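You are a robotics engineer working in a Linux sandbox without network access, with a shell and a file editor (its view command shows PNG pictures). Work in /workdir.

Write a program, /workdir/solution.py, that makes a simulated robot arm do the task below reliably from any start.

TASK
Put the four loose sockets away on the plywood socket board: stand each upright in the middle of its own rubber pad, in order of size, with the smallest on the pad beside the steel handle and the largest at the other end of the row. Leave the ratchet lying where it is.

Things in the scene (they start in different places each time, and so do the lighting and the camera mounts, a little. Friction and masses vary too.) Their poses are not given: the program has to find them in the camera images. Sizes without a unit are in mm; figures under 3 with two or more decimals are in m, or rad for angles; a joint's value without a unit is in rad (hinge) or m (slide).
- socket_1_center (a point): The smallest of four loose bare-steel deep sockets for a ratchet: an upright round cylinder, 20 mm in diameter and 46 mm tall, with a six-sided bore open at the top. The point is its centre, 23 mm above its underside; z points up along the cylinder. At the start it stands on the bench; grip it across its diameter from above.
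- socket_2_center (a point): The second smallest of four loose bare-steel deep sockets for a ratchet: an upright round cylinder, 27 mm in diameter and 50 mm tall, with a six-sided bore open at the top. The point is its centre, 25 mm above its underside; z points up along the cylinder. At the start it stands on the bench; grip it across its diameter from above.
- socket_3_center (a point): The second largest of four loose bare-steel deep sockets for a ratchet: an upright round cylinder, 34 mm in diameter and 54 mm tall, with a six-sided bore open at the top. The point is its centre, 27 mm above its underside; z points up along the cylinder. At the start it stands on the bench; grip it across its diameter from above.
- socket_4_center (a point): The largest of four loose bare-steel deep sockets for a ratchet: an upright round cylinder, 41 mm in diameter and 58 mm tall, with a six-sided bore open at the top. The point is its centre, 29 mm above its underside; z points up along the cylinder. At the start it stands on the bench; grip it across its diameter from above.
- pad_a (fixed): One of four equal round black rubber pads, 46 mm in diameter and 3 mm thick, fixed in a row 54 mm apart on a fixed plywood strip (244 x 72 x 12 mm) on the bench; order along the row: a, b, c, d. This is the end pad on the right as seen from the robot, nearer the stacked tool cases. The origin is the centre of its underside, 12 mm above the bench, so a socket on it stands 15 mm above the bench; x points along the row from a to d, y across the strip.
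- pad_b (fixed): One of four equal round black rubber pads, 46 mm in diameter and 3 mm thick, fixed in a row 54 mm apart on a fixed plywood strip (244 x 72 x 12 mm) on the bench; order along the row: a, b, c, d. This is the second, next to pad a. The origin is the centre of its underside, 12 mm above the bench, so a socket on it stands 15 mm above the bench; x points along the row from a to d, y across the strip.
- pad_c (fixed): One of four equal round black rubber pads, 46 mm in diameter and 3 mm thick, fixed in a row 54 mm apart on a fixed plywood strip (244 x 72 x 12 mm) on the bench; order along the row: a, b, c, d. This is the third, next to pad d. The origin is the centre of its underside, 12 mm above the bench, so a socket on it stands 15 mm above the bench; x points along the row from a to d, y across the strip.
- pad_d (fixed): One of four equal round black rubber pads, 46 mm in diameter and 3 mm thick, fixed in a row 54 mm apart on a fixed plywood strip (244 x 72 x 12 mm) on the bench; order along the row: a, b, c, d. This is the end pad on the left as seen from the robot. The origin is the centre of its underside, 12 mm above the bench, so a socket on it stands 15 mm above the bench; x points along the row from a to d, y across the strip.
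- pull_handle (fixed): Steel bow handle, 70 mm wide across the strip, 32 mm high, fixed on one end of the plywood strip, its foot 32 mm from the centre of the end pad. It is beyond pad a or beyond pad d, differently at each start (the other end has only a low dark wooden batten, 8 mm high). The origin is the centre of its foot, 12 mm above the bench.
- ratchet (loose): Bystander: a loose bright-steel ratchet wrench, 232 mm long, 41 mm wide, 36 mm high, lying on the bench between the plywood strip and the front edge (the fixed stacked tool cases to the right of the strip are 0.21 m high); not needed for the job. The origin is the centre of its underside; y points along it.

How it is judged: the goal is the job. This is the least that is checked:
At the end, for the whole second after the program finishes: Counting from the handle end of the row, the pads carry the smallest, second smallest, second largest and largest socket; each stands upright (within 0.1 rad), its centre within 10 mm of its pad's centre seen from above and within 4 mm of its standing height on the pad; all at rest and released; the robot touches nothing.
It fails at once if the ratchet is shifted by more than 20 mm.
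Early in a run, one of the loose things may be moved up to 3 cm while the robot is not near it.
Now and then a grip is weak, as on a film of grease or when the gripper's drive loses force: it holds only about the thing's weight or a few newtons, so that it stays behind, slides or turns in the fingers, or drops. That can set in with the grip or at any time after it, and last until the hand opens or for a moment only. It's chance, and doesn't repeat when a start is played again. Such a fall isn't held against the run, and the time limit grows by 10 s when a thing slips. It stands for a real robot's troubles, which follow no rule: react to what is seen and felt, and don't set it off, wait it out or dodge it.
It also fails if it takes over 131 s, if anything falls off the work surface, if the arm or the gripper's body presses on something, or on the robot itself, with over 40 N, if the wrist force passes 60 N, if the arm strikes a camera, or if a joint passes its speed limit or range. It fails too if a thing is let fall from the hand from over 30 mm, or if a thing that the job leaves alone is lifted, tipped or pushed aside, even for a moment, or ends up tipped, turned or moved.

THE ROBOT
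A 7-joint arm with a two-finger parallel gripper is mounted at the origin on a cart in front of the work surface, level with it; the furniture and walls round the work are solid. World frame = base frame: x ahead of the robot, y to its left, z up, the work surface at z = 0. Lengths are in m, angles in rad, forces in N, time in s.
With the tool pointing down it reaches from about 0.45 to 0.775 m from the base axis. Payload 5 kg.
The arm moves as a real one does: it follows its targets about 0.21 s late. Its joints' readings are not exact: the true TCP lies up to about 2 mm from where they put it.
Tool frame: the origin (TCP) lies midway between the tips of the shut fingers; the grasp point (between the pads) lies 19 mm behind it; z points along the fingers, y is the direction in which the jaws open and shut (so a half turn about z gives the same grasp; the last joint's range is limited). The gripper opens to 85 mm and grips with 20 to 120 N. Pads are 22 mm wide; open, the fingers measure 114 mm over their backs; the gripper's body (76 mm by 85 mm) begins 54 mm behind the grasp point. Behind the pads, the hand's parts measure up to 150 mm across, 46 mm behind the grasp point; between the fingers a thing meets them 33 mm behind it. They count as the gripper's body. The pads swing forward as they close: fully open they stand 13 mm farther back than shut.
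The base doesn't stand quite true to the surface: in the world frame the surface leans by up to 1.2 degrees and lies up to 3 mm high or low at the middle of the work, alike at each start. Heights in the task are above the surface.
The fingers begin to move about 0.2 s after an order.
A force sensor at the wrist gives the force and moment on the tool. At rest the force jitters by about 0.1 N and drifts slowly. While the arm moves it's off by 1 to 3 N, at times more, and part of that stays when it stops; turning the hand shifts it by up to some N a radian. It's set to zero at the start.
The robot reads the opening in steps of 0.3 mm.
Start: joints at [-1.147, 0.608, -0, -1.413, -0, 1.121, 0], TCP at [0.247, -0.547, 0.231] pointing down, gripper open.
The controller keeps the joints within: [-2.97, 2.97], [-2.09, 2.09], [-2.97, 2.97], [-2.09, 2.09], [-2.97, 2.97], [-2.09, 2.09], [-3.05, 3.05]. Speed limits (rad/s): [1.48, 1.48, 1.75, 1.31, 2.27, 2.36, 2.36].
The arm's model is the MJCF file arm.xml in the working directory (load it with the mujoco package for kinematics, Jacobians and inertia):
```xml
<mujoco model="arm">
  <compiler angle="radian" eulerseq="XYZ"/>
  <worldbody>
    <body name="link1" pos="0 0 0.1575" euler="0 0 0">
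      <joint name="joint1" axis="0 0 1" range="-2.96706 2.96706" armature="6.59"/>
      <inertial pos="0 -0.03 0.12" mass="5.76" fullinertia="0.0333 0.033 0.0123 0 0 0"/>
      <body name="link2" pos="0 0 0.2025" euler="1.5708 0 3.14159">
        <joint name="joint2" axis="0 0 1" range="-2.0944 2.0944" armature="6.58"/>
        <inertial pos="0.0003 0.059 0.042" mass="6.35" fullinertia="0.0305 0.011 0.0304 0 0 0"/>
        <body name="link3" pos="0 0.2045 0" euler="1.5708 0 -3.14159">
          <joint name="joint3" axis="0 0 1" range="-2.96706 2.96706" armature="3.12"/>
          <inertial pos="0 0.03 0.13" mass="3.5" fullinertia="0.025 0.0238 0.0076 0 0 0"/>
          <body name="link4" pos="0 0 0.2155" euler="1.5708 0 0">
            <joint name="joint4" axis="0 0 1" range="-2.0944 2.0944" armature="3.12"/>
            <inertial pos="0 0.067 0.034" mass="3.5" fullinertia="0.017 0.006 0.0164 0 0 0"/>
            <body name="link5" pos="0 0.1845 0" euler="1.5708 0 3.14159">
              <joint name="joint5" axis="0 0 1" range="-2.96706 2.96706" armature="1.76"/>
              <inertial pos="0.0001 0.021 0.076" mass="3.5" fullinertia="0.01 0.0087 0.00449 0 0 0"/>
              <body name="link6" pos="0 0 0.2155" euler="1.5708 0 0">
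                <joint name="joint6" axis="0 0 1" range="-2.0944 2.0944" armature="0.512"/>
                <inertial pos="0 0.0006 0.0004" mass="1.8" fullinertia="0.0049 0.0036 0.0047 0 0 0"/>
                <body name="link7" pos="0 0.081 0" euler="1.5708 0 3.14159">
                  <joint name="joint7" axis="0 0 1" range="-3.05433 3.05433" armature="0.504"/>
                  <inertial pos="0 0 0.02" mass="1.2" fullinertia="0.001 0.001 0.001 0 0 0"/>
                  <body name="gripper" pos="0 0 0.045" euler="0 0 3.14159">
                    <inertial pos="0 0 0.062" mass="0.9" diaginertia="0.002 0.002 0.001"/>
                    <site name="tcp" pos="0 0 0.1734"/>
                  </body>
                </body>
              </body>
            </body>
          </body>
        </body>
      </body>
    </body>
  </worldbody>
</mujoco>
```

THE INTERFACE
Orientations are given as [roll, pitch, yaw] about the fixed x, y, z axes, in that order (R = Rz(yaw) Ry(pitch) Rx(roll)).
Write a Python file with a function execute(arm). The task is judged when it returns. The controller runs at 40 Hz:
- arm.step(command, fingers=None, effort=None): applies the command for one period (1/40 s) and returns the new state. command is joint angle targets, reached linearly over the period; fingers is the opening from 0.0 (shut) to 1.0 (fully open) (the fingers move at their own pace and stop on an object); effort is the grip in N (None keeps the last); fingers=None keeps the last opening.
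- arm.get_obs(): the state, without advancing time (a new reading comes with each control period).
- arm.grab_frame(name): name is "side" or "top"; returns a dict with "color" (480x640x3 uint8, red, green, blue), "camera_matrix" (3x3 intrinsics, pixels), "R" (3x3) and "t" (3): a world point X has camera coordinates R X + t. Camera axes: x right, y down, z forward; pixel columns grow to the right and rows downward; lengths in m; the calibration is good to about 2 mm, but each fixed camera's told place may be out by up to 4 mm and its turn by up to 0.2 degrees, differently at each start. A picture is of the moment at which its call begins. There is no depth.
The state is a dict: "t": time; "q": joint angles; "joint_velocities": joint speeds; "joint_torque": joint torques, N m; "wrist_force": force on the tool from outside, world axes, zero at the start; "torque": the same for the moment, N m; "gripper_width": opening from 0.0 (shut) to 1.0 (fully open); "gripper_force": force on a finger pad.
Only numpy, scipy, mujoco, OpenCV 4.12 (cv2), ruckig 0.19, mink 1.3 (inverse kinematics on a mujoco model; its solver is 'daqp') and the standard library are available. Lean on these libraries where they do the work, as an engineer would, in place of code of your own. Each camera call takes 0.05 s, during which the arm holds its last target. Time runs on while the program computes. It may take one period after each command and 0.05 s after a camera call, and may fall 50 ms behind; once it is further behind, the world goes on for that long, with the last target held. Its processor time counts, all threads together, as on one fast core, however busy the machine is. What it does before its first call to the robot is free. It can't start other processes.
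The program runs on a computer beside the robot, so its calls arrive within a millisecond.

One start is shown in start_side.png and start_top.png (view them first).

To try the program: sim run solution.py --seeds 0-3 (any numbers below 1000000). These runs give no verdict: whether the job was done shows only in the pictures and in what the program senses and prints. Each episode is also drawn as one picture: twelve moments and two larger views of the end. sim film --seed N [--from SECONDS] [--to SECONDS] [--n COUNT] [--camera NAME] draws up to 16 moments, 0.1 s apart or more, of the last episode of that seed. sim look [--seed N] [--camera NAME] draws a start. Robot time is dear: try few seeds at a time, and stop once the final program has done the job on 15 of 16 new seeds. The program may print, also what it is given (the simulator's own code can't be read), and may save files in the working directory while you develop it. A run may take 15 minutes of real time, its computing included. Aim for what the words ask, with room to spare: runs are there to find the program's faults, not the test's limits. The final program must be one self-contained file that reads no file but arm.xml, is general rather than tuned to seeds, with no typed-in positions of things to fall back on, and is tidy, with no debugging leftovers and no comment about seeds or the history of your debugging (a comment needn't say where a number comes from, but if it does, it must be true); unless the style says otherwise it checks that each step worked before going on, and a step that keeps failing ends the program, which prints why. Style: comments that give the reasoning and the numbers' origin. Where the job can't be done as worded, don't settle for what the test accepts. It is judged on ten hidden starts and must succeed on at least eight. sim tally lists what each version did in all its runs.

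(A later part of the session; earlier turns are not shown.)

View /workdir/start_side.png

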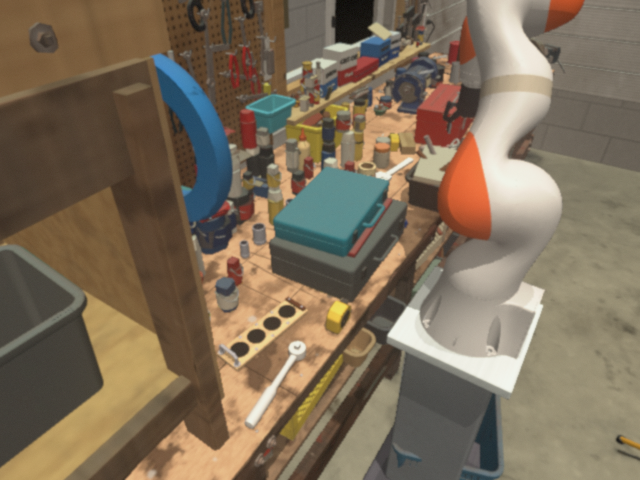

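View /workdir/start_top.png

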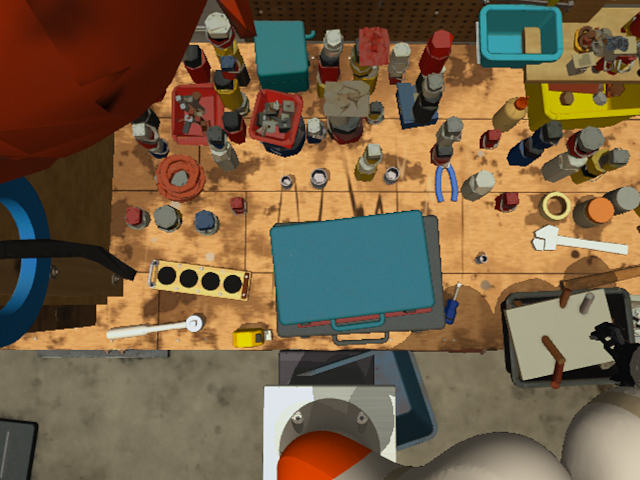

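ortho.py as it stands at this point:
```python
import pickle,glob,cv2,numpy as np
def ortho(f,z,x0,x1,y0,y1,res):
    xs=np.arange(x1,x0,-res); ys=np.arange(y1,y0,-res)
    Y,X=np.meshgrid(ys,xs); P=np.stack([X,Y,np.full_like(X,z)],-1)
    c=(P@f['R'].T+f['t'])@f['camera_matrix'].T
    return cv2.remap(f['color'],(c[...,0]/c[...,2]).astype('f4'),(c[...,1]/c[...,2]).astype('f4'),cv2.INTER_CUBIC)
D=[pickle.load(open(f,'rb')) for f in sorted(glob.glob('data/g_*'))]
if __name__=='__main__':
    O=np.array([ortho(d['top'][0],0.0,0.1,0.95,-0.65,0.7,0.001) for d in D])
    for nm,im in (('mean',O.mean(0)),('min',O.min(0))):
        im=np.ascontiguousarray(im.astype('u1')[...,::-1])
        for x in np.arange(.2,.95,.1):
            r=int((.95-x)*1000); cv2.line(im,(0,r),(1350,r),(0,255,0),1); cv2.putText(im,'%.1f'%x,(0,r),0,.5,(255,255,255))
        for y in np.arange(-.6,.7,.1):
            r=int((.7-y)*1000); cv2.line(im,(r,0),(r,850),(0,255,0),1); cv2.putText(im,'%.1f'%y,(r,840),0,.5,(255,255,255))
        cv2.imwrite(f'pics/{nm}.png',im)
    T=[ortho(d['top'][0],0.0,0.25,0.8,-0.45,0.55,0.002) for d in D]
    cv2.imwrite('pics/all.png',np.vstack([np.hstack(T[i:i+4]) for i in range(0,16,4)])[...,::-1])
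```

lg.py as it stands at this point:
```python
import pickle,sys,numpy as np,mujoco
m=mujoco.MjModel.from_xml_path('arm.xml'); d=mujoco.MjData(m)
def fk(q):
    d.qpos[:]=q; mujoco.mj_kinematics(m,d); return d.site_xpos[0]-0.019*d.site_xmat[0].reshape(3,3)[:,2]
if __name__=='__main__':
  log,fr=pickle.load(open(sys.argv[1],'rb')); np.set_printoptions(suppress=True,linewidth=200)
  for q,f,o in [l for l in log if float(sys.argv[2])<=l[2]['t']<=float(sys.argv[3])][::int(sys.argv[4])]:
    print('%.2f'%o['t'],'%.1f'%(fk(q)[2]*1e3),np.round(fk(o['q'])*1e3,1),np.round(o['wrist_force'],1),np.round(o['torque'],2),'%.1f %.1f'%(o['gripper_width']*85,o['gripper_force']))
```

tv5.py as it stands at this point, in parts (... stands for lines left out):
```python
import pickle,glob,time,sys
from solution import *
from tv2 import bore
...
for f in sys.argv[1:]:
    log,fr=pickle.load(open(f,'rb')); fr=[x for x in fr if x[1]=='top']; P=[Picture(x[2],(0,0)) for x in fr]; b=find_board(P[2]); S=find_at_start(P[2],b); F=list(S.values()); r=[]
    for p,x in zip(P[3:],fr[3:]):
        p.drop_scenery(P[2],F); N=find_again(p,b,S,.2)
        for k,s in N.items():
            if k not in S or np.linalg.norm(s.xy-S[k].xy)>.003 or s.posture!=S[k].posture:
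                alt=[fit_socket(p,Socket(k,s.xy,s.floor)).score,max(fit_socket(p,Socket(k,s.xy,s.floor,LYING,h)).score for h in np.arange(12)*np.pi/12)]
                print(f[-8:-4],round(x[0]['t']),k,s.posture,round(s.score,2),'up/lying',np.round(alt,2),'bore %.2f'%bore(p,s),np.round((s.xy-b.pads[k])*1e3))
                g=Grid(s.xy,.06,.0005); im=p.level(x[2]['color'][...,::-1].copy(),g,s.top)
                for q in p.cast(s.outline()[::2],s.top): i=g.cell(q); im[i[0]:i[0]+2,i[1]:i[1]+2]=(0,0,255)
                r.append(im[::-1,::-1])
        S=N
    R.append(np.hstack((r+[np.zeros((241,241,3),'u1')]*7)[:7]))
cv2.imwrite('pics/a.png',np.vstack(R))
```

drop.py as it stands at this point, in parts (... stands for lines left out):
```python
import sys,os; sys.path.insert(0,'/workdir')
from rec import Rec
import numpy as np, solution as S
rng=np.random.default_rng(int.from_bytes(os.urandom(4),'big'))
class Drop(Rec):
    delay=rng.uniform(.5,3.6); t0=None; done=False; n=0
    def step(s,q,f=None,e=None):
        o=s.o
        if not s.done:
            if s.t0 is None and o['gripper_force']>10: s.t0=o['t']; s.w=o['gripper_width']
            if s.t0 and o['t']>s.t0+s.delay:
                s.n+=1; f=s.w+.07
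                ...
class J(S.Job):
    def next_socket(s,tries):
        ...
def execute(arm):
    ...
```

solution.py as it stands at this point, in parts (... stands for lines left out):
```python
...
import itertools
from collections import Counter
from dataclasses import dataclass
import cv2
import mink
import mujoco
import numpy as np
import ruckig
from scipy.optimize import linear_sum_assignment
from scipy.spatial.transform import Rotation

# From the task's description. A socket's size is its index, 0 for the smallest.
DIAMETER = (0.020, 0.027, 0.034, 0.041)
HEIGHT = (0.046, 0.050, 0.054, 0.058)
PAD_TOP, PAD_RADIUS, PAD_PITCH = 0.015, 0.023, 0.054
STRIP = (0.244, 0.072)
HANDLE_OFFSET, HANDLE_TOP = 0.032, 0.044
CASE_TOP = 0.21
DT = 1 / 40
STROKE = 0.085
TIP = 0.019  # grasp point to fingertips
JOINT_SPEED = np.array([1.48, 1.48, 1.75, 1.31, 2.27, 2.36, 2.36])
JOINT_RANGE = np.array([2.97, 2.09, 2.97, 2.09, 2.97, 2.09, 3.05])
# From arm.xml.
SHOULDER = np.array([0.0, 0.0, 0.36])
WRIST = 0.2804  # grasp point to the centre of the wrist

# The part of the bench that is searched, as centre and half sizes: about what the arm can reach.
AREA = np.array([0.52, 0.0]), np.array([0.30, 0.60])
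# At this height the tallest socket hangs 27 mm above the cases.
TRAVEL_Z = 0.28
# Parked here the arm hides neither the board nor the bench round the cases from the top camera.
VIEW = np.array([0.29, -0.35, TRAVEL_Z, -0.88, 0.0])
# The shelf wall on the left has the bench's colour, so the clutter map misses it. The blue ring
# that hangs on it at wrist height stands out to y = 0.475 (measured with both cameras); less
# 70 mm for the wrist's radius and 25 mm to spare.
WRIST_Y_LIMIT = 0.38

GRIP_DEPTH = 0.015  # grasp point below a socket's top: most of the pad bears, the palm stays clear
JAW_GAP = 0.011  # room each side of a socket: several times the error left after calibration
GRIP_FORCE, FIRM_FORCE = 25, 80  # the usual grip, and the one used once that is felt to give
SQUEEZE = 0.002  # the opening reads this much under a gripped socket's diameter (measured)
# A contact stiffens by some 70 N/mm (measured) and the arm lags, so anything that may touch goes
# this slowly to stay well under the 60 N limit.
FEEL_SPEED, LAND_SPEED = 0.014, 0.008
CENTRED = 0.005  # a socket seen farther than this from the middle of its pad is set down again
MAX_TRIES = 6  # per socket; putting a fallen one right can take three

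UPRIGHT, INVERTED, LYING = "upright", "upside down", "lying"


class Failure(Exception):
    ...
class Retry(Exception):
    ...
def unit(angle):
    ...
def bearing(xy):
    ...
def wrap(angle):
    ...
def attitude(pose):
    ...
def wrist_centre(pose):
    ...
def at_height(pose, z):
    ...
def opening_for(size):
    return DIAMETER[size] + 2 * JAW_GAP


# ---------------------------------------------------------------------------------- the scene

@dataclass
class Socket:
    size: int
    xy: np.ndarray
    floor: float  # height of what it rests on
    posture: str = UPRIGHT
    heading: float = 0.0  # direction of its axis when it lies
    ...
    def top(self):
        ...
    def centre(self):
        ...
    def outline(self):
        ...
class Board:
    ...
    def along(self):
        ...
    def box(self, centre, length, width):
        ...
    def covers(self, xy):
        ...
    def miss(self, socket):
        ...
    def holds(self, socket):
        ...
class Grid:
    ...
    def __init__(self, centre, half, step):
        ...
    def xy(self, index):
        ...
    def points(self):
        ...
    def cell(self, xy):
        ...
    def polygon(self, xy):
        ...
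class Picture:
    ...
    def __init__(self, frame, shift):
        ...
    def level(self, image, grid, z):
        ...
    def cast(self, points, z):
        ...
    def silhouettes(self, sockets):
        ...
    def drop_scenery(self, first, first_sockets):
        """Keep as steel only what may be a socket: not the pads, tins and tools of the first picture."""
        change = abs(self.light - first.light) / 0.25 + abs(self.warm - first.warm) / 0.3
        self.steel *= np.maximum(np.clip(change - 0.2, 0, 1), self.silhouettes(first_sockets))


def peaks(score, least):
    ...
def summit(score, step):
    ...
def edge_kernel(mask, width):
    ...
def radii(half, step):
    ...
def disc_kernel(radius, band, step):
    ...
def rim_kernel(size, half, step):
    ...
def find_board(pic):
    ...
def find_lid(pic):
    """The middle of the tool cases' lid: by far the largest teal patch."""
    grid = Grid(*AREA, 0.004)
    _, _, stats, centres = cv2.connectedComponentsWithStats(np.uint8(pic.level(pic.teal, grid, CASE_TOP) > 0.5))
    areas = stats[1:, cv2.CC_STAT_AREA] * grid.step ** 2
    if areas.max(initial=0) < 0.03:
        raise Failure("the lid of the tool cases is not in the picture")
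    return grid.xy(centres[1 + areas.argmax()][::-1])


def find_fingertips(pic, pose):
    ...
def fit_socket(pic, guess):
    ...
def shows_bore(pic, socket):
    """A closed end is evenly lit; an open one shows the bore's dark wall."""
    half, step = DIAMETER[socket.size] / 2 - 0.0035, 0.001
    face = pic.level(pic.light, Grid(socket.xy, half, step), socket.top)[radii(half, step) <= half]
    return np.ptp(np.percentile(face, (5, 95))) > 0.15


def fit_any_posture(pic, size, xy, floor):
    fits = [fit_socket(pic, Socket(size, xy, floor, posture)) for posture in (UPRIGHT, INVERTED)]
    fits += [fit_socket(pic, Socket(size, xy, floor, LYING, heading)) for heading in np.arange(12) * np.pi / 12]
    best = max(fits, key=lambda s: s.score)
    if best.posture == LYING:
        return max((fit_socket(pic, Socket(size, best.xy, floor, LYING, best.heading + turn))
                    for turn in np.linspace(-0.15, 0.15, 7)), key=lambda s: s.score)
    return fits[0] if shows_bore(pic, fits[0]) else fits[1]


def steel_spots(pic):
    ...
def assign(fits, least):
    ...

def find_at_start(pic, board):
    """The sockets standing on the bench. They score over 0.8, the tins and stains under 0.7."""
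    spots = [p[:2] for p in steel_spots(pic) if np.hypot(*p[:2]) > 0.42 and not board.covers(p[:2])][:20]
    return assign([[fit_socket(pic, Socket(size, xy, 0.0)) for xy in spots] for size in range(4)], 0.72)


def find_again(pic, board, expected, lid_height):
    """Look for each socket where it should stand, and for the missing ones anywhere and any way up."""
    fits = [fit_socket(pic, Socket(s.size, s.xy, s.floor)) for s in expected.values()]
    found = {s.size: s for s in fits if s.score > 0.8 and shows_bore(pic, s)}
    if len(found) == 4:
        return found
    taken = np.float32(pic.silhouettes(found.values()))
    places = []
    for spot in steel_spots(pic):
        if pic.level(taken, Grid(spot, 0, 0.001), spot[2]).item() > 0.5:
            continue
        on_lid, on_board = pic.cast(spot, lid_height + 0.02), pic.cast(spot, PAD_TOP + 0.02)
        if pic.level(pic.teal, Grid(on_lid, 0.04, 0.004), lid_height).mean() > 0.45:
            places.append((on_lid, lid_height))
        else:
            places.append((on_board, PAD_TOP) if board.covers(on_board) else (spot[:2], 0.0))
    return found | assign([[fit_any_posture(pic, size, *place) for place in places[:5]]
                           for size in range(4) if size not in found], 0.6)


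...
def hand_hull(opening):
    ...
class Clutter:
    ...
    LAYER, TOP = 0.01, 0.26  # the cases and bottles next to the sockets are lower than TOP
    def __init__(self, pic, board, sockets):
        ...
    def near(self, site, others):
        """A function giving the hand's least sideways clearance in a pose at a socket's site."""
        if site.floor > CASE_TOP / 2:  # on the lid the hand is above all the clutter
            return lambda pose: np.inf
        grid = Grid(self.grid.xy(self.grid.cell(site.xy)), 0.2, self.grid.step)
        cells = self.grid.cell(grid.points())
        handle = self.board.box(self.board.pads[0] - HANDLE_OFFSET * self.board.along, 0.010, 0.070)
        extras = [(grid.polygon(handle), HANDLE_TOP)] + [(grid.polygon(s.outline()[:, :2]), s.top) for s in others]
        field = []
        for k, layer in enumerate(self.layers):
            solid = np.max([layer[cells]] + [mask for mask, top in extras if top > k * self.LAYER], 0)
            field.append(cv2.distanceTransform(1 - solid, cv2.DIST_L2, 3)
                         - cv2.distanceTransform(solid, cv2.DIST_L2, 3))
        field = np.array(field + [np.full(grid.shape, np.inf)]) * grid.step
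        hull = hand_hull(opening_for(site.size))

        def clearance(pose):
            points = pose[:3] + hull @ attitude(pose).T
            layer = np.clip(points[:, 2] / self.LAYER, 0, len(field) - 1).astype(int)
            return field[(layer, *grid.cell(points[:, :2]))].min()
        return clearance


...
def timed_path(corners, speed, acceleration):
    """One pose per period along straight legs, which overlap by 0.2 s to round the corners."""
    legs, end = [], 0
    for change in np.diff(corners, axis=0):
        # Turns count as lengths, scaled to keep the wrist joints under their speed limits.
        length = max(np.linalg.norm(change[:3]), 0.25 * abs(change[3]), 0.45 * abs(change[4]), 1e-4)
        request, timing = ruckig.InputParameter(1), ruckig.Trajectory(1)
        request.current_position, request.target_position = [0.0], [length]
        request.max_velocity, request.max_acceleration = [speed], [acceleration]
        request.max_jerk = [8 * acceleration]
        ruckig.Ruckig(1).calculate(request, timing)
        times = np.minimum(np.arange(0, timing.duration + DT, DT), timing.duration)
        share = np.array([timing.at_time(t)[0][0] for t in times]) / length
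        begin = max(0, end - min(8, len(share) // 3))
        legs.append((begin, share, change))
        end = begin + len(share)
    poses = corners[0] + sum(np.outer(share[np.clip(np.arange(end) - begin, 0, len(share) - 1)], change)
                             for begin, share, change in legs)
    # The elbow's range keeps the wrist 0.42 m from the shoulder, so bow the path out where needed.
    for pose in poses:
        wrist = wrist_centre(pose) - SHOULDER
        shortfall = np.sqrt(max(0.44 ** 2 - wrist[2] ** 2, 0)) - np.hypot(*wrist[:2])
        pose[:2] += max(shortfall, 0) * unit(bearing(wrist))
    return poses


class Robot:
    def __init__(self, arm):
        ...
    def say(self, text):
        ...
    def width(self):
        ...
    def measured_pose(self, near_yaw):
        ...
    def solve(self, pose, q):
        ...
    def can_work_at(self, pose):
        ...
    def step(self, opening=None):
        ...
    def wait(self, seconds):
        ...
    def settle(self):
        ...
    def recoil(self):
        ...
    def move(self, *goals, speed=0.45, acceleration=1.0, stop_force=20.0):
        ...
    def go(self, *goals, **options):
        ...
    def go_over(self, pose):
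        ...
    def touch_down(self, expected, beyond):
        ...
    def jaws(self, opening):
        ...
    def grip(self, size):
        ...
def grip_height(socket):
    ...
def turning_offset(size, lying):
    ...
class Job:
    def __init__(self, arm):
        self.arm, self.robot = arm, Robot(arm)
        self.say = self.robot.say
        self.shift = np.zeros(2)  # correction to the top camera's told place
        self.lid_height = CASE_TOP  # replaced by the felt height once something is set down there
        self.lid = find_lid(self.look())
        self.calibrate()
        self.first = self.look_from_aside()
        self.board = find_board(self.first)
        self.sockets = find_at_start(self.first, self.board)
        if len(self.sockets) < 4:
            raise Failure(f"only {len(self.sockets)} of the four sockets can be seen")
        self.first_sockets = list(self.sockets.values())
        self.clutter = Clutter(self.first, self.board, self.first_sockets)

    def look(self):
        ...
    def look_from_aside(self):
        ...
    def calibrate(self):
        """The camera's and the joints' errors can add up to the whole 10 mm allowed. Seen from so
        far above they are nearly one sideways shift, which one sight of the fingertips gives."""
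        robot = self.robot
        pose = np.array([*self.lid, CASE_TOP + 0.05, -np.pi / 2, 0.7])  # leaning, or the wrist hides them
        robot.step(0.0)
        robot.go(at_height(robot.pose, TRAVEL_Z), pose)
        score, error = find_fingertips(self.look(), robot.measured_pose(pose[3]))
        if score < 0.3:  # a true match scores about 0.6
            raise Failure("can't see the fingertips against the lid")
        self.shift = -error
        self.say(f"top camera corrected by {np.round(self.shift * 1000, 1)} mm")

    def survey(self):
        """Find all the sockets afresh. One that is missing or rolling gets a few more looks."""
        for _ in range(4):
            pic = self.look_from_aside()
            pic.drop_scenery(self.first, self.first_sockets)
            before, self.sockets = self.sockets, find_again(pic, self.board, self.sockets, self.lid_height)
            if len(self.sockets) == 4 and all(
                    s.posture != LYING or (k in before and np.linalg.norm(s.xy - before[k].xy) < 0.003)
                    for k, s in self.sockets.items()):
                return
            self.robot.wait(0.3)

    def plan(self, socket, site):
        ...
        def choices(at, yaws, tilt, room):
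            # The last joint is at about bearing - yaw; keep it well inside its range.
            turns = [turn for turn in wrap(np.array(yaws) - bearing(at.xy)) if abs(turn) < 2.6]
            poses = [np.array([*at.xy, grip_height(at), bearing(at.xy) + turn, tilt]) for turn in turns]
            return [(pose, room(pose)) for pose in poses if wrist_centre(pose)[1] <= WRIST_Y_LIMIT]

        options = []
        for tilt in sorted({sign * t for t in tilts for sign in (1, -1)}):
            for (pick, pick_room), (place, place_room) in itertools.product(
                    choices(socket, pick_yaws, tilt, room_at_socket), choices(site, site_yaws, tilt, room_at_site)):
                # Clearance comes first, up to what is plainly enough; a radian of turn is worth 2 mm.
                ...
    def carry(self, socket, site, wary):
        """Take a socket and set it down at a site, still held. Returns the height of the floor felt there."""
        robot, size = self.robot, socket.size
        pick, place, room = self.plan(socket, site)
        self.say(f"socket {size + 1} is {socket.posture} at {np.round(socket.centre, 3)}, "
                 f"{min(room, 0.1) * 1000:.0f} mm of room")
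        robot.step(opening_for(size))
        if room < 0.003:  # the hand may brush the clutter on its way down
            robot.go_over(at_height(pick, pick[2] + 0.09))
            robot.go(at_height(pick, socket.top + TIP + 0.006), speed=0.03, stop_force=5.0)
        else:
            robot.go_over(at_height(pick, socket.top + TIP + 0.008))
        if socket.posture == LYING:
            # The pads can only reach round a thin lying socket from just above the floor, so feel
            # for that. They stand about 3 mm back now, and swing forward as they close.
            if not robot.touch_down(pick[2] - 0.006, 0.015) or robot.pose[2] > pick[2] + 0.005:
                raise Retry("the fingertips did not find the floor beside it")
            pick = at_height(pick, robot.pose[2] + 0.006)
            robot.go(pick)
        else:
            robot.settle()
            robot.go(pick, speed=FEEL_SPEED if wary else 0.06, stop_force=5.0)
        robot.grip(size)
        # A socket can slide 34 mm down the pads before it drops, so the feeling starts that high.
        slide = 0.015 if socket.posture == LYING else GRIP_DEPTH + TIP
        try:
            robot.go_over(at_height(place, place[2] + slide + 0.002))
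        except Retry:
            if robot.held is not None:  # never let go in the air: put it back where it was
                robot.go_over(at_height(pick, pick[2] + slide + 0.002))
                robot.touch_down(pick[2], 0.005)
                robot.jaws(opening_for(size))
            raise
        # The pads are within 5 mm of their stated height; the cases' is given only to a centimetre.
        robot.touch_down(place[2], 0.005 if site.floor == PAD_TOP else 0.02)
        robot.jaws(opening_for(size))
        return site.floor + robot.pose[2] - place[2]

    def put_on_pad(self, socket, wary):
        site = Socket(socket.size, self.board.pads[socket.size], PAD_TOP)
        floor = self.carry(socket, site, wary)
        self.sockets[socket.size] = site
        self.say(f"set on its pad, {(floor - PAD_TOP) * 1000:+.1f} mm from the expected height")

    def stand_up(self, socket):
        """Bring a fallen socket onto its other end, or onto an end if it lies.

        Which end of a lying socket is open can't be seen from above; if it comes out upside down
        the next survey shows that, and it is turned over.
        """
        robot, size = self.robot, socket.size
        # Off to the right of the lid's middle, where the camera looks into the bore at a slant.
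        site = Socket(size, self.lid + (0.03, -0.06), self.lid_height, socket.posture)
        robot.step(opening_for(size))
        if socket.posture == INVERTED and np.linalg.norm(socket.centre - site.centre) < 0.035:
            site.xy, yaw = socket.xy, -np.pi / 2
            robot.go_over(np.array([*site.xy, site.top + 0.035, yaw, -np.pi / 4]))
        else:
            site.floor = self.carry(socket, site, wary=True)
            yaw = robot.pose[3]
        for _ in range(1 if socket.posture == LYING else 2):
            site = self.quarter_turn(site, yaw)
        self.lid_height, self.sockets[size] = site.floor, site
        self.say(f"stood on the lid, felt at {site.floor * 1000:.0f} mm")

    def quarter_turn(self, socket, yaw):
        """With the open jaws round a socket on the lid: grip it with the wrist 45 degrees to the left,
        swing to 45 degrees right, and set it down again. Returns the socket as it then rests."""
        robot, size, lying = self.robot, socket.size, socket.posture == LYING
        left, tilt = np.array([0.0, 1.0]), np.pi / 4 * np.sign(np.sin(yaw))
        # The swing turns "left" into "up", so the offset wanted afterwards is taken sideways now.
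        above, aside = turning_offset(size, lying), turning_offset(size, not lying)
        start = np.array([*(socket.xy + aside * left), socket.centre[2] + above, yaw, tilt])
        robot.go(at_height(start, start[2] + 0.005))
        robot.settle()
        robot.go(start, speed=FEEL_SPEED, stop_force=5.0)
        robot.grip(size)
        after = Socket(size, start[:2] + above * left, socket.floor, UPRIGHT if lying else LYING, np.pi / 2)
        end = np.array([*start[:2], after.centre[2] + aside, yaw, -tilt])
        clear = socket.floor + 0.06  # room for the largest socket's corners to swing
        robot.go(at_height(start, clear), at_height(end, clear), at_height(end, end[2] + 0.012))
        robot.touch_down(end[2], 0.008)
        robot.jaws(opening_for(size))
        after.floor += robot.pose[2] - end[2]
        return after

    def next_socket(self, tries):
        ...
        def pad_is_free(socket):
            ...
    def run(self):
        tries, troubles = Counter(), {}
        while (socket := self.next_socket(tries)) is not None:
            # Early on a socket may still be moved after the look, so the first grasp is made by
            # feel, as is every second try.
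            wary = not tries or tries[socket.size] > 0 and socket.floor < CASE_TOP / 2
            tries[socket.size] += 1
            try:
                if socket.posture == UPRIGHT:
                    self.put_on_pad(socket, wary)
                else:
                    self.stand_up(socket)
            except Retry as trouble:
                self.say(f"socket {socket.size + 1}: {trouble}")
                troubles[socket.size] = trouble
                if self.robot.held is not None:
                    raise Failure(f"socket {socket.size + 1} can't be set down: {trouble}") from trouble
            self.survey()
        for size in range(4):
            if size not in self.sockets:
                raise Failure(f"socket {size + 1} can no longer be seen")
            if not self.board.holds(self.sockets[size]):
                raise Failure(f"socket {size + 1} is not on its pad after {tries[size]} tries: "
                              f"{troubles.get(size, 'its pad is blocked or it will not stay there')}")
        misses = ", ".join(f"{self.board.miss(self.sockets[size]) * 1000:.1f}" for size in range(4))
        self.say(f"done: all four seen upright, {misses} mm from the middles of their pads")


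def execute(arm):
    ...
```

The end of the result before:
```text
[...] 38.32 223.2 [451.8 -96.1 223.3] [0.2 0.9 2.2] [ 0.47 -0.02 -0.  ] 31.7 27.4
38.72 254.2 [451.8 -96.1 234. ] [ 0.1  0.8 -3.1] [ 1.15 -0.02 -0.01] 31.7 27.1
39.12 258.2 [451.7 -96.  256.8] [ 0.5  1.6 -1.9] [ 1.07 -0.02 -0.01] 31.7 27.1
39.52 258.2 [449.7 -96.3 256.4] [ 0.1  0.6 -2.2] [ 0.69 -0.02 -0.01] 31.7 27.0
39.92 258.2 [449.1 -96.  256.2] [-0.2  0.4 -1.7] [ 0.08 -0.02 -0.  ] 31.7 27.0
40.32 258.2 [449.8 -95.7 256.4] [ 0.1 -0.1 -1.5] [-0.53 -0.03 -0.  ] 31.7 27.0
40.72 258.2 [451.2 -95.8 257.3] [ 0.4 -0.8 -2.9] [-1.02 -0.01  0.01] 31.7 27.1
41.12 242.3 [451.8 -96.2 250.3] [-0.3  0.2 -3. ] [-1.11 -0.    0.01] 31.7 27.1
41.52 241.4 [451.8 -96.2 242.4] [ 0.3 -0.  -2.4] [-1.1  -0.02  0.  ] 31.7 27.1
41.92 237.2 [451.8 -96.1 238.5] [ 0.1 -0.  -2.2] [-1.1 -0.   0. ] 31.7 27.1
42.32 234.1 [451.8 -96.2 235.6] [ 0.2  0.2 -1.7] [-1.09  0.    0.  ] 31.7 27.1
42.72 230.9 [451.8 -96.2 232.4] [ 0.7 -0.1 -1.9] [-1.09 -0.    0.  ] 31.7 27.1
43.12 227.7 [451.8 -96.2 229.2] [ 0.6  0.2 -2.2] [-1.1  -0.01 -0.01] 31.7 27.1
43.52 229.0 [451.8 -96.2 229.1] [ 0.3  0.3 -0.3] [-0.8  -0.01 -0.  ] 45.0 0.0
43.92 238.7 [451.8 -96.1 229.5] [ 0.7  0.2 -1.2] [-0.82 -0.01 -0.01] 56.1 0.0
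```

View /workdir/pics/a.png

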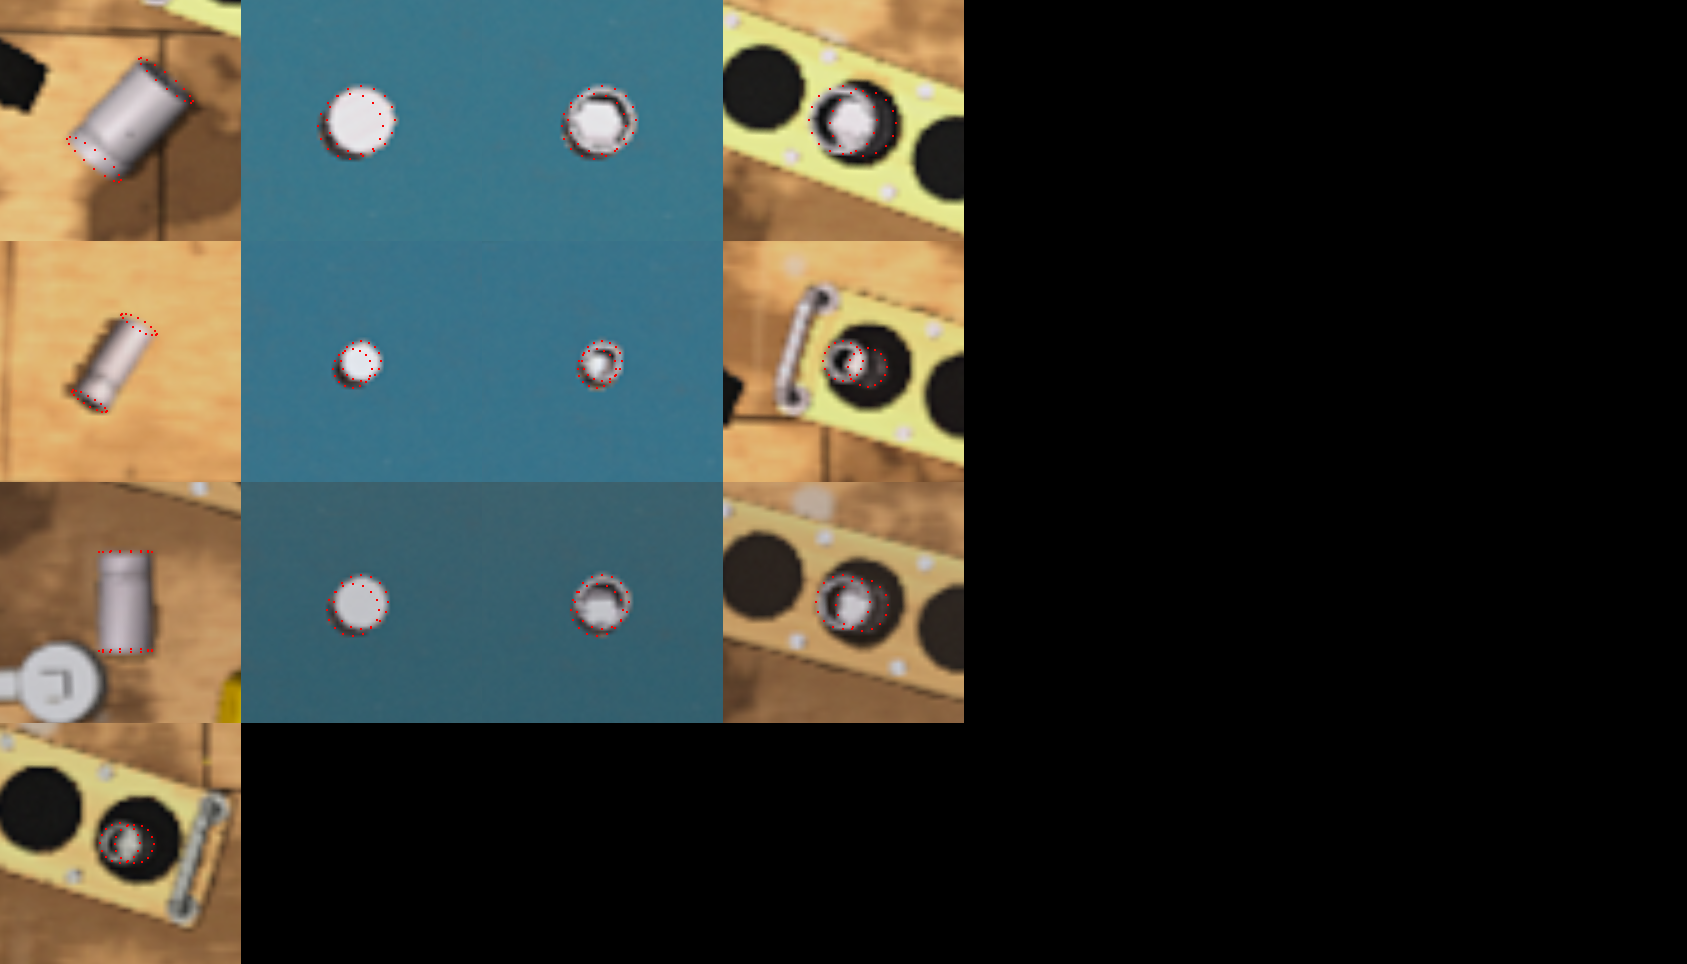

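```bash
cd /workdir; cat > tv6.py <<'E'
import pickle,glob,time,sys
from solution import *
np.set_printoptions(linewidth=220,suppress=True)
for f in 'data/r_19408493666.pkl data/r_19402486894.pkl data/r_19404750506.pkl'.split():
    log,fr=pickle.load(open(f,'rb')); P=[Picture(x[2],(0,0)) for x in fr]; b=find_board(P[2]); S=find_at_start(P[2],b); p=P[3]; p.drop_scenery(P[2],S.values())
    for s in find_again(p,b,S,.2).values():
        if s.posture==LYING:
            g=Grid(s.xy,.04,.0005); L=p.level(p.light,g,s.top-.002); a=np.arange(-30,31)*.001; w=np.linspace(-.25,.25,9)*DIAMETER[s.size]
            pr=L[g.cell(s.xy+a[:,None,None]*unit(s.heading)+w[:,None]*unit(s.heading+np.pi/2))].mean(1); d=(pr[:-6]+pr[6:])/2-pr[3:-3]
            print(s.size,HEIGHT[s.size]/2,{int(round(x*1e3)):int(v*100) for x,v in zip(a[3:-3],d) if abs(x)>.008})
    if '3666' in f: 
        pass
def ds(self,first,fs,a,b,c):
    d=self.light-first.light
    change=np.maximum(d/a,-d/b)+abs(self.warm-first.warm)/c
    self.steel*=np.maximum(np.clip(change-0.2,0,1),self.silhouettes(fs))
E_=[]
for f in sorted(glob.glob('data/r_187*')):
    log,fr=pickle.load(open(f,'rb')); E_.append((fr[2][2],fr[-1][2],range(4)))
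for f,k in (('19408493666',2),('19402486894',0),('19404750506',1),('19332092599',0)):
    log,fr=pickle.load(open(f'data/r_{f}.pkl','rb')); E_.append((fr[2][2],fr[-1][2],[k]))
for par in [(.25,.25,.3),(.25,1,.3),(.15,1,.3),(.12,2,.5),(.2,2,.5),(.3,2,.5),(.12,.2,.5)]:
    sc=[];ly=[]
    for A,B,ks in E_:
        a,p=Picture(A,(0,0)),Picture(B,(0,0)); b=find_board(a); ds(p,a,find_at_start(a,b).values(),*par)
        for k in ks:
            sc.append(fit_socket(p,Socket(k,b.pads[k],PAD_TOP)).score); ly.append(max(fit_socket(p,Socket(k,b.pads[k],PAD_TOP,LYING,h)).score for h in np.arange(12)*np.pi/12))
    print(par,np.round(np.sort(sc)[:6],2),np.round(np.sort(np.array(sc)-ly)[:4],2))
E
python tv6.py; python -c "
from ortho import *
cv2.imwrite('pics/a.png',cv2.resize(np.hstack([cv2.imread('pics/look_1.png')[200:290,220:300]]+[D[i]['side'][0]['color'][190:280,220:300,::-1] for i in (3,5)]),None,fx=6,fy=6,interpolation=cv2.INTER_CUBIC))"
```

View /workdir/pics/a.png

```text
2 0.027 {-27: 7, -26: -21, -25: -31, -24: -26, -23: -14, -22: -6, -21: -1, -20: 0, -19: 0, -18: 0, -17: 0, -16: 0, -15: 0, -14: 0, -13: 0, -12: 0, -11: 0, -10: 0, -9: 0, 9: -1, 10: -3, 11: -4, 12: -3, 13: 0, 14: 3, 15: 8, 16: 10, 17: 7, 18: 1, 19: -3, 20: -5, 21: -4, 22: -4, 23: -4, 24: -6, 25: -6, 26: -3, 27: 2}
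0 0.023 {-27: 0, -26: 0, -25: 1, -24: 2, -23: 4, -22: 4, -21: 2, -20: -1, -19: -4, -18: -4, -17: -2, -16: 0, -15: 0, -14: 0, -13: 0, -12: 0, -11: 0, -10: 0, -9: 0, 9: 0, 10: 6, 11: 9, 12: 9, 13: 5, 14: 0, 15: -3, 16: -4, 17: -5, 18: -6, 19: -9, 20: -16, 21: -26, 22: -31, 23: -18, 24: 19, 25: 59, 26: 73, 27: 46}
1 0.025 {-27: 26, -26: 12, -25: -4, -24: -13, -23: -13, -22: -10, -21: -6, -20: -3, -19: -1, -18: 0, -17: 0, -16: 0, -15: 0, -14: 0, -13: 0, -12: 0, -11: 0, -10: 0, -9: 0, 9: 0, 10: 0, 11: -1, 12: 1, 13: 6, 14: 10, 15: 6, 16: 0, 17: -4, 18: -4, 19: -5, 20: -8, 21: -12, 22: -13, 23: -9, 24: -3, 25: 5, 26: 11, 27: 13}
(0.25, 0.25, 0.3) [0.64 0.67 0.68 0.76 0.77 0.81] [0.08 0.12 0.14 0.18]
(0.25, 1, 0.3) [0.77 0.82 0.83 0.89 0.89 0.92] [0.22 0.26 0.29 0.31]
(0.15, 1, 0.3) [0.75 0.82 0.83 0.89 0.9  0.92] [0.21 0.25 0.28 0.31]
(0.12, 2, 0.5) [0.79 0.85 0.87 0.87 0.87 0.88] [0.23 0.29 0.3  0.32]
(0.2, 2, 0.5) [0.8  0.85 0.86 0.87 0.87 0.87] [0.24 0.3  0.32 0.32]
(0.3, 2, 0.5) [0.81 0.84 0.85 0.86 0.86 0.87] [0.26 0.3  0.31 0.33]
(0.12, 0.2, 0.5) [0.6  0.63 0.65 0.74 0.74 0.77] [0.04 0.08 0.1  0.15]
```

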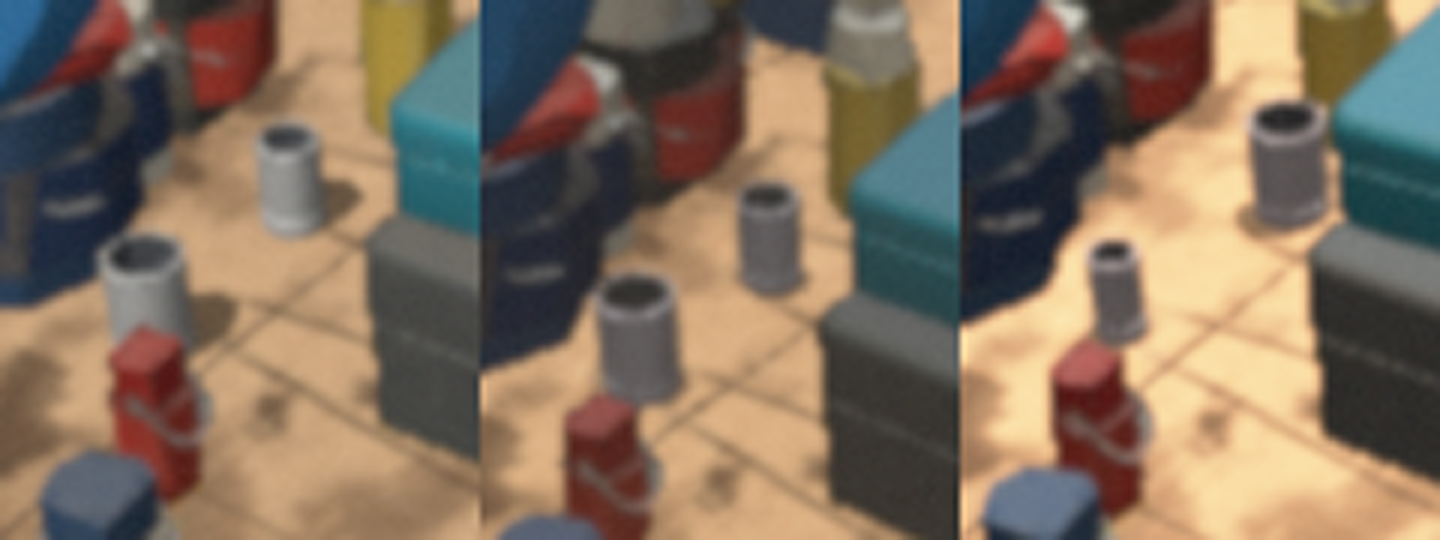

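```bash
cd /workdir; python lg.py data/r_19404750506.pkl 58.9 61.9 4 | cut -c1-120; python - <<'E'
s=open('solution.py').read()
def rep(a,b):
    global s
    assert s.count(a)==1,(s.count(a),a); s=s.replace(a,b)
rep('''        change = abs(self.light - first.light) / 0.25 + abs(self.warm - first.warm) / 0.3
        self.steel *= np.maximum(np.clip(change - 0.2, 0, 1), self.silhouettes(first_sockets))
''','''        brighter = self.light - first.light  # darkening counts for little, as shadows do that too
        change = np.maximum(brighter / 0.25, -brighter / 2) + abs(self.warm - first.warm) / 0.4
        self.steel *= np.maximum(np.clip(change - 0.2, 0, 1), self.silhouettes(first_sockets))
''')
rep("heading: float = 0.0  # direction of its axis when it lies","heading: float = 0.0  # the way its open end points when it lies")
rep('''    """A closed end is evenly lit; an open one shows the bore's dark wall."""''','''    """The log brightness spreads by under 0.05 over a closed end, by 0.7 or more over an open one."""''')
rep("(5, 95))) > 0.15","(5, 95))) > 0.3")
rep('''def fit_any_posture(''','''def open_end(pic, socket):
    """The heading of a lying socket's open end. A groove shows as a dark line 11 mm from the other."""
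    grid = Grid(socket.xy, 0.04, 0.0005)
    light = pic.level(pic.light, grid, socket.top - 0.002)
    along = HEIGHT[socket.size] / 2 - 0.011 + np.arange(-6, 7) * 0.001
    across = np.outer(np.linspace(-0.25, 0.25, 9) * DIAMETER[socket.size], unit(socket.heading + np.pi / 2))

    def groove(heading):
        profile = light[grid.cell(socket.xy + np.outer(along, unit(heading))[:, None] + across)].mean(1)
        return (np.minimum(profile[:-6], profile[6:]) - profile[3:-3]).max()
    return min((socket.heading, socket.heading + np.pi), key=groove)


def fit_any_posture(''')
rep('''        return max((fit_socket(pic, Socket(size, best.xy, floor, LYING, best.heading + turn))
                    for turn in np.linspace(-0.15, 0.15, 7)), key=lambda s: s.score)
''','''        best = max((fit_socket(pic, Socket(size, best.xy, floor, LYING, best.heading + turn))
                    for turn in np.linspace(-0.15, 0.15, 7)), key=lambda s: s.score)
        best.heading = open_end(pic, best)
        return best
''')
rep("def find_again(pic, board, expected, lid_height):","def find_again(pic, board, expected):")
rep("pic.cast(spot, lid_height + 0.02)","pic.cast(spot, LID_TOP + 0.02)")
rep("0.004), lid_height).mean()","0.004), LID_TOP).mean()")
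rep("(on_lid, lid_height)","(on_lid, LID_TOP)")
rep("if s.score > 0.8 and shows_bore","if s.score > 0.78 and shows_bore")
rep("pic.level(pic.teal, grid, CASE_TOP)","pic.level(pic.teal, grid, LID_TOP)")
rep("CASE_TOP = 0.21\n","")
rep('''# At this height the tallest socket hangs 27 mm above the cases.
''','''# The flat of the tool cases' lid, measured by setting sockets down on it.
LID_TOP = 0.198
# At this height the tallest socket hangs 27 mm above the cases' stated 0.21 m.
''')
rep('''# The shelf wall on the left has the bench's colour, so the clutter map misses it. The blue ring
# that hangs on it at wrist height stands out to y = 0.475 (measured with both cameras); less
# 70 mm for the wrist's radius and 25 mm to spare.
WRIST_Y_LIMIT = 0.38
''','''# The shelf wall that bounds the cell on the left has the bench's colour, so the top picture can't
# tell it from free space. Measured with both cameras, it stands at y = 0.509 and the blue ring that
# hangs on it at wrist height comes out to 0.475. The wrist's radius is 70 mm; 25 mm are to spare.
WALL_Y, WRIST_Y_LIMIT = 0.505, 0.38
''')
rep("CENTRED = 0.005  # a socket seen farther than this from the middle of its pad is set down again","CENTRED = 0.006  # a socket seen farther off its pad's middle is set down again (10 mm are allowed)")
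rep("site.floor > CASE_TOP / 2","site.floor > LID_TOP / 2")
rep('''        extras = [(grid.polygon(handle), HANDLE_TOP)] + [(grid.polygon(s.outline()[:, :2]), s.top) for s in others]
''','''        extras = [(grid.polygon(handle), HANDLE_TOP), (np.uint8(grid.points()[..., 1] > WALL_Y), self.TOP)]
        extras += [(grid.polygon(s.outline()[:, :2]), s.top) for s in others]
''')
rep('''    # The elbow's range keeps the wrist 0.42 m from the shoulder, so bow the path out where needed.
''','''    # Bow the path away from the wall, and from the shoulder: the elbow's range keeps the wrist 0.42 m off.
''')
rep('''        pose[:2] += max(shortfall, 0) * unit(bearing(wrist))
''','''        pose[:2] += max(shortfall, 0) * unit(bearing(wrist)) - (0, max(wrist[1] - WRIST_Y_LIMIT, 0))
''')
rep("        self.lid_height = CASE_TOP  # replaced by the felt height once something is set down there\n","")
rep("CASE_TOP + 0.05, -np.pi / 2","LID_TOP + 0.06, -np.pi / 2")
rep("self.sockets, self.lid_height)","self.sockets)")
rep('''                # Clearance comes first''','''                if socket.posture == LYING and np.cos(pick[3] - socket.heading) * np.sin(place[3]) < 0:
                    continue  # its open end has to arrive pointing left, the side that is turned up
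                # Clearance comes first''')
rep('''        # The pads are within 5 mm of their stated height; the cases' is given only to a centimetre.
        robot.touch_down(place[2], 0.005 if site.floor == PAD_TOP else 0.02)
''','''        robot.touch_down(place[2], 0.005)
''')
rep('''        Which end of a lying socket is open can't be seen from above; if it comes out upside down
        the next survey shows that, and it is turned over.
''','''        Should it come out upside down after all, the next survey shows that and it is turned over.
''')
rep('"""Bring a fallen socket onto its other end, or onto an end if it lies.','"""Stand a fallen socket upright on the lid: one quarter turn if it lies, two if upside down.')
rep("self.lid + (0.03, -0.06), self.lid_height,","self.lid + (0.03, -0.06), LID_TOP,")
rep('''            site.floor = self.carry(socket, site, wary=True)
''','''            self.carry(socket, site, wary=True)
''')
rep('''        self.lid_height, self.sockets[size] = site.floor, site
        self.say(f"stood on the lid, felt at {site.floor * 1000:.0f} mm")
''','''        self.sockets[size] = site
        self.say("stood up on the lid")
''')
rep("        after.floor += robot.pose[2] - end[2]\n","")
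rep('''        robot.go(start, speed=FEEL_SPEED, stop_force=5.0)
''','''        if robot.move(start, speed=LAND_SPEED, stop_force=3.0):  # a fingertip found the lid a little early
            robot.go(at_height(start, robot.pose[2] + 0.003))
''')
rep('''"""Take a socket and set it down at a site, still held. Returns the height of the floor felt there."""''','''"""Take a socket and let go of it at a site. Returns how much higher than expected it landed."""''')
rep("        return site.floor + robot.pose[2] - place[2]\n","        return robot.pose[2] - place[2]\n")
rep("        floor = self.carry(socket, site, wary)\n","        early = self.carry(socket, site, wary)\n")
rep("{(floor - PAD_TOP) * 1000:+.1f}","{early * 1000:+.1f}")
rep('''            # Early on a socket may still be moved after the look, so the first grasp is made by
            # feel, as is every second try.
            wary = not tries or tries[socket.size] > 0 and socket.floor < CASE_TOP / 2
''','''            # Early on a socket may still be moved after the look, so the first grasp is made by
            # feel; so is a repeated one, except on the open lid.
            wary = not tries or (tries[socket.size] > 0 and socket.floor != LID_TOP)
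''')
open('solution.py','w').write(s)
E
grep -n CASE_TOP solution.py; sed -i 's/find_again(p,b,S,.2)/find_again(p,b,S)/; s/s.posture,round(s.score,2)/s.posture,round(s.heading,2),round(s.score,2)/' tv5.py; python tv5.py data/r_19408493666.pkl data/r_19402486894.pkl data/r_19404750506.pkl data/r_19332092599.pkl; sed -i 's/uniform(.5,3.6)/uniform(.7,2.1)/' drop.py; sim run drop.py --seeds 8-13
```

```text
58.92 258.0 [454.6 -64.5 256.4] [ 0.1  0.  -1.4] [ 0.61 -0.03 -0.  ] 24.7 26.5
59.02 258.0 [454.2 -64.4 256.2] [ 0.  -0.3 -1.5] [ 0.49 -0.03  0.  ] 24.7 26.5
59.12 258.0 [453.9 -64.3 256.1] [ 0.1  0.2 -1.2] [ 0.35 -0.03  0.  ] 24.7 26.5
59.22 258.0 [453.8 -64.3 256. ] [ 0.4  0.4 -1.3] [ 0.23 -0.04 -0.  ] 24.7 26.5
59.32 258.0 [453.8 -64.2 256.1] [-0.4  0.  -0.3] [ 0.09 -0.03 -0.01] 25.3 8.2
59.42 258.0 [453.7 -64.2 256.1] [ 0.1  0.6 -0.7] [-0.04 -0.03 -0.01] 22.4 80.1
59.52 258.0 [453.9 -64.1 256.1] [-0.1 -0.1 -0.5] [-0.17 -0.01  0.  ] 22.4 80.1
59.62 258.0 [454.  -64.  256.1] [ 0.2  0.  -1. ] [-0.32 -0.02  0.01] 22.4 80.1
59.72 258.0 [454.2 -63.9 256.1] [ 0.3 -0.1 -0.6] [-0.44 -0.01 -0.  ] 22.4 80.1
59.82 258.0 [454.5 -63.7 256.2] [ 0.  -0.2 -1.5] [-0.57 -0.02 -0.01] 22.4 80.1
59.92 258.0 [454.8 -63.6 256.4] [-0.3 -0.6 -0.7] [-0.68 -0.    0.  ] 22.4 80.1
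60.02 258.1 [455.2 -63.7 256.7] [ 0.6 -0.  -0.7] [-0.8  -0.01 -0.  ] 22.4 80.2
60.12 258.1 [455.6 -63.9 257. ] [ 0.1  0.1 -0.5] [-0.85  0.02  0.  ] 22.4 80.2
60.22 257.5 [455.9 -64.  257.4] [-0.  -0.6 -1. ] [-0.92  0.01  0.  ] 22.4 80.2
60.32 251.9 [456.2 -64.2 257.3] [ 0.  -0.  -0.6] [-0.94  0.    0.01] 22.4 80.2
60.42 243.7 [456.3 -64.4 254.9] [ 0.2 -0.3 -0.5] [-0.93  0.01  0.01] 22.4 80.2
60.52 240.1 [456.4 -64.3 249.6] [ 0.4  0.1 -1. ] [-0.96  0.01 -0.01] 22.4 80.2
60.62 240.0 [456.4 -64.3 244.7] [ 0.2  0.  -1. ] [-0.98  0.01  0.01] 22.4 80.2
60.72 240.0 [456.4 -64.3 242. ] [ 0.1  0.  -1.1] [-0.97  0.01  0.01] 22.4 80.2
60.82 240.0 [456.3 -64.3 240.8] [ 0.1 -0.  -0.8] [-0.96  0.02  0.01] 22.4 80.2
60.92 239.6 [456.4 -64.3 240.3] [ 0.3  0.1 -0.5] [-0.95  0.02  0.01] 22.4 80.2
61.02 238.2 [456.4 -64.3 239.9] [ 0.5  0.2 -0.4] [-0.95  0.01 -0.  ] 22.4 80.2
61.12 236.8 [456.4 -64.3 239.1] [ 0.3 -0.  -0.3] [-0.96  0.01 -0.  ] 22.4 80.2
61.22 235.4 [456.4 -64.3 237.9] [ 0.4  0.2 -0.7] [-0.95  0.01 -0.01] 22.4 80.2
61.32 235.0 [456.4 -64.3 236.7] [-0.3 -0.  -0.4] [-0.96  0.02  0.01] 22.4 80.2
61.42 234.5 [456.4 -64.3 235.7] [ 0.1 -0.1 -0.3] [-0.95  0.01  0.01] 22.4 80.2
61.52 233.7 [456.4 -64.3 235.1] [-0.   0.1 -0.3] [-0.95  0.02  0.01] 22.4 80.2
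61.62 236.3 [456.4 -64.1 234.6] [ 0.3  1.2 10. ] [ 0.8  -0.02 -0.04] 22.4 80.6
61.72 234.8 [456.4 -64.2 235. ] [-0.3  0.2  1.2] [-0.76  0.07  0.05] 22.4 80.5
61.82 234.8 [456.4 -64.2 235. ] [-0.2  0.4  1.1] [-0.69  0.04  0.02] 22.4 80.5
3666 17 2 lying 5.55 0.75 up/lying [0.25 0.73] bore 0.37 [-44. 153.]
3666 46 2 upside down 0.0 0.91 up/lying [0.42 0.52] bore 0.02 [  28. -365.]
3666 66 2 upright 0.0 0.97 up/lying [0.98 0.51] bore 1.35 [  29. -337.]
3666 80 2 upright 0.0 0.96 up/lying [0.95 0.54] bore 2.12 [ 0. -1.]
6894 14 0 lying 5.71 0.66 up/lying [0.35 0.65] bore 0.24 [  33. -774.]
6894 38 0 upside down 0.0 0.87 up/lying [0.39 0.5 ] bore 0.02 [   3. -474.]
6894 59 0 upright 0.0 0.96 up/lying [0.96 0.5 ] bore 1.48 [   3. -433.]
6894 74 0 upright 0.0 1.05 up/lying [1.05 0.6 ] bore 2.46 [-1.  0.]
0506 17 1 lying 3.14 0.83 up/lying [0.27 0.83] bore 0.26 [-91.  18.]
0506 45 1 upside down 0.0 0.88 up/lying [0.4  0.52] bore 0.02 [  46. -355.]
0506 64 1 upright 0.0 0.83 up/lying [0.83 0.53] bore 1.22 [  46. -317.]
0506 77 1 upright 0.0 0.88 up/lying [0.89 0.58] bore 1.61 [-2. -1.]
2599 18 0 upright 0.0 0.84 up/lying [0.84 0.54] bore 1.50 [-2.  2.]
seed 8: ran (55.35 s, 0.42 s of it while the program computed)
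  peaks (forces smoothed over 0.04 s; joint_speed as a share of its limit): {'wrist_N': 21.79, 'joint_speed': 0.68}
  printed:
      2.5 s  top camera corrected by [-0.  2.] mm
    {0: ('upright', [0.668, -0.189, 0.023], 0.0, 1.03)}
      4.4 s  socket 1 is upright at [ 0.668 -0.189  0.023], 10 mm of room
    FORCED DROP 1.0 after grip
     12.6 s  the grip is giving: squeezing harder
     12.8 s  socket 1: the socket slipped out of the fingers
    {0: ('lying', [0.63, -0.183, 0.01], np.float64(2.93), 0.69)}
     15.7 s  socket 1 is lying at [ 0.63  -0.183  0.01 ], -2 mm of room
     38.0 s  stood up on the lid
    {0: ('upright', [0.455, -0.084, 0.221], 0.0, 0.87)}
     40.0 s  socket 1 is upright at [ 0.455 -0.084  0.221], 14 mm of room
     44.9 s  the grip is giving: squeezing harder
     50.4 s  set on its pad, +4.2 mm from the expected height
    {0: ('upright', [0.399, 0.245, 0.038], 0.0, 0.92)}
    end socket 2 is not on its pad after 0 tries: its pad is blocked or it will not stay there
    data/r_19687917726.pkl
seed 9: ran (14.63 s, 0.28 s of it while the program computed)
  peaks (forces smoothed over 0.04 s; joint_speed as a share of its limit): {'wrist_N': 13.78, 'joint_speed': 0.66}
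  printed:
      2.5 s  top camera corrected by [-5.5 -0.5] mm
    {0: ('upright', [0.458, -0.385, 0.023], 0.0, 1.02)}
      4.5 s  socket 1 is upright at [ 0.458 -0.385  0.023], 15 mm of room
    FORCED DROP 2.0 after grip
     12.9 s  the grip is giving: squeezing harder
     13.2 s  socket 1: the socket slipped out of the fingers
    end the hand met something on its way
    data/r_19642000209.pkl
seed 10: ran (18.48 s, 0.33 s of it while the program computed)
  peaks (forces smoothed over 0.04 s; joint_speed as a share of its limit): {'wrist_N': 11.96, 'joint_speed': 0.68}
  printed:
      2.5 s  top camera corrected by [-0.5 -0. ] mm
    {1: ('upright', [0.664, 0.122, 0.025], 0.0, 0.97)}
      4.5 s  socket 2 is upright at [0.664 0.122 0.025], 19 mm of room
    FORCED DROP 1.3 after grip
     13.0 s  the grip is giving: squeezing harder
     13.3 s  socket 2: the socket slipped out of the fingers
    {}
    end socket 1 is not on its pad after 0 tries: its pad is blocked or it will not stay there
    data/r_19646452462.pkl
seed 11: ran (33.12 s, 0.25 s of it while the program computed)
  peaks (forces smoothed over 0.04 s; joint_speed as a share of its limit): {'wrist_N': 16.31, 'joint_speed': 0.69}
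  printed:
      2.5 s  top camera corrected by [5. 2.] mm
    {1: ('upright', [0.46, -0.381, 0.025], 0.0, 1.04)}
      4.4 s  socket 2 is upright at [ 0.46  -0.381  0.025], 18 mm of room
    FORCED DROP 1.3 after grip
     12.0 s  the grip is giving: squeezing harder
     12.3 s  socket 2: the socket slipped out of the fingers
    {1: ('upright', [0.455, -0.345, 0.025], 0.0, 0.9)}
     13.6 s  socket 2 is upright at [ 0.455 -0.345  0.025], 18 mm of room
     28.1 s  set on its pad, +0.0 mm from the expected height
    {1: ('upright', [0.413, 0.328, 0.04], 0.0, 1.06)}
    end socket 1 is not on its pad after 0 tries: its pad is blocked or it will not stay there
    data/r_19661072480.pkl
seed 12: ran (14.94 s, 0.39 s of it while the program computed)
  peaks (forces smoothed over 0.04 s; joint_speed as a share of its limit): {'wrist_N': 13.76, 'joint_speed': 0.75}
  printed:
      2.5 s  top camera corrected by [-0.5 -0.5] mm
    {2: ('upright', [0.463, -0.366, 0.027], 0.0, 1.03)}
      4.5 s  socket 3 is upright at [ 0.463 -0.366  0.027], 13 mm of room
    FORCED DROP 1.7 after grip
     13.2 s  the grip is giving: squeezing harder
     13.5 s  socket 3: the socket slipped out of the fingers
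    end the hand met something on its way
    data/r_19666383435.pkl
seed 13: ran (19.25 s, 0.17 s of it while the program computed)
  peaks (forces smoothed over 0.04 s; joint_speed as a share of its limit): {'wrist_N': 9.89, 'joint_speed': 0.72}
  printed:
      2.5 s  top camera corrected by [-1.5 -0. ] mm
    {1: ('upright', [0.658, -0.016, 0.025], 0.0, 1.0)}
      4.5 s  socket 2 is upright at [ 0.658 -0.016  0.025], 23 mm of room
    FORCED DROP 1.9 after grip
     13.4 s  the grip is giving: squeezing harder
     13.7 s  socket 2: the socket slipped out of the fingers
    {}
    end socket 1 is not on its pad after 0 tries: its pad is blocked or it will not stay there
    data/r_19678267335.pkl
seed 8 drawn, picture: /workdir/pics/film_51_8.png
seed 9 drawn, picture: /workdir/pics/film_51_9.png
seed 10 drawn, picture: /workdir/pics/film_51_10.png
seed 11 drawn, picture: /workdir/pics/film_51_11.png
seed 12 drawn, picture: /workdir/pics/film_51_12.png
seed 13 drawn, picture: /workdir/pics/film_51_13.png
6 run
```

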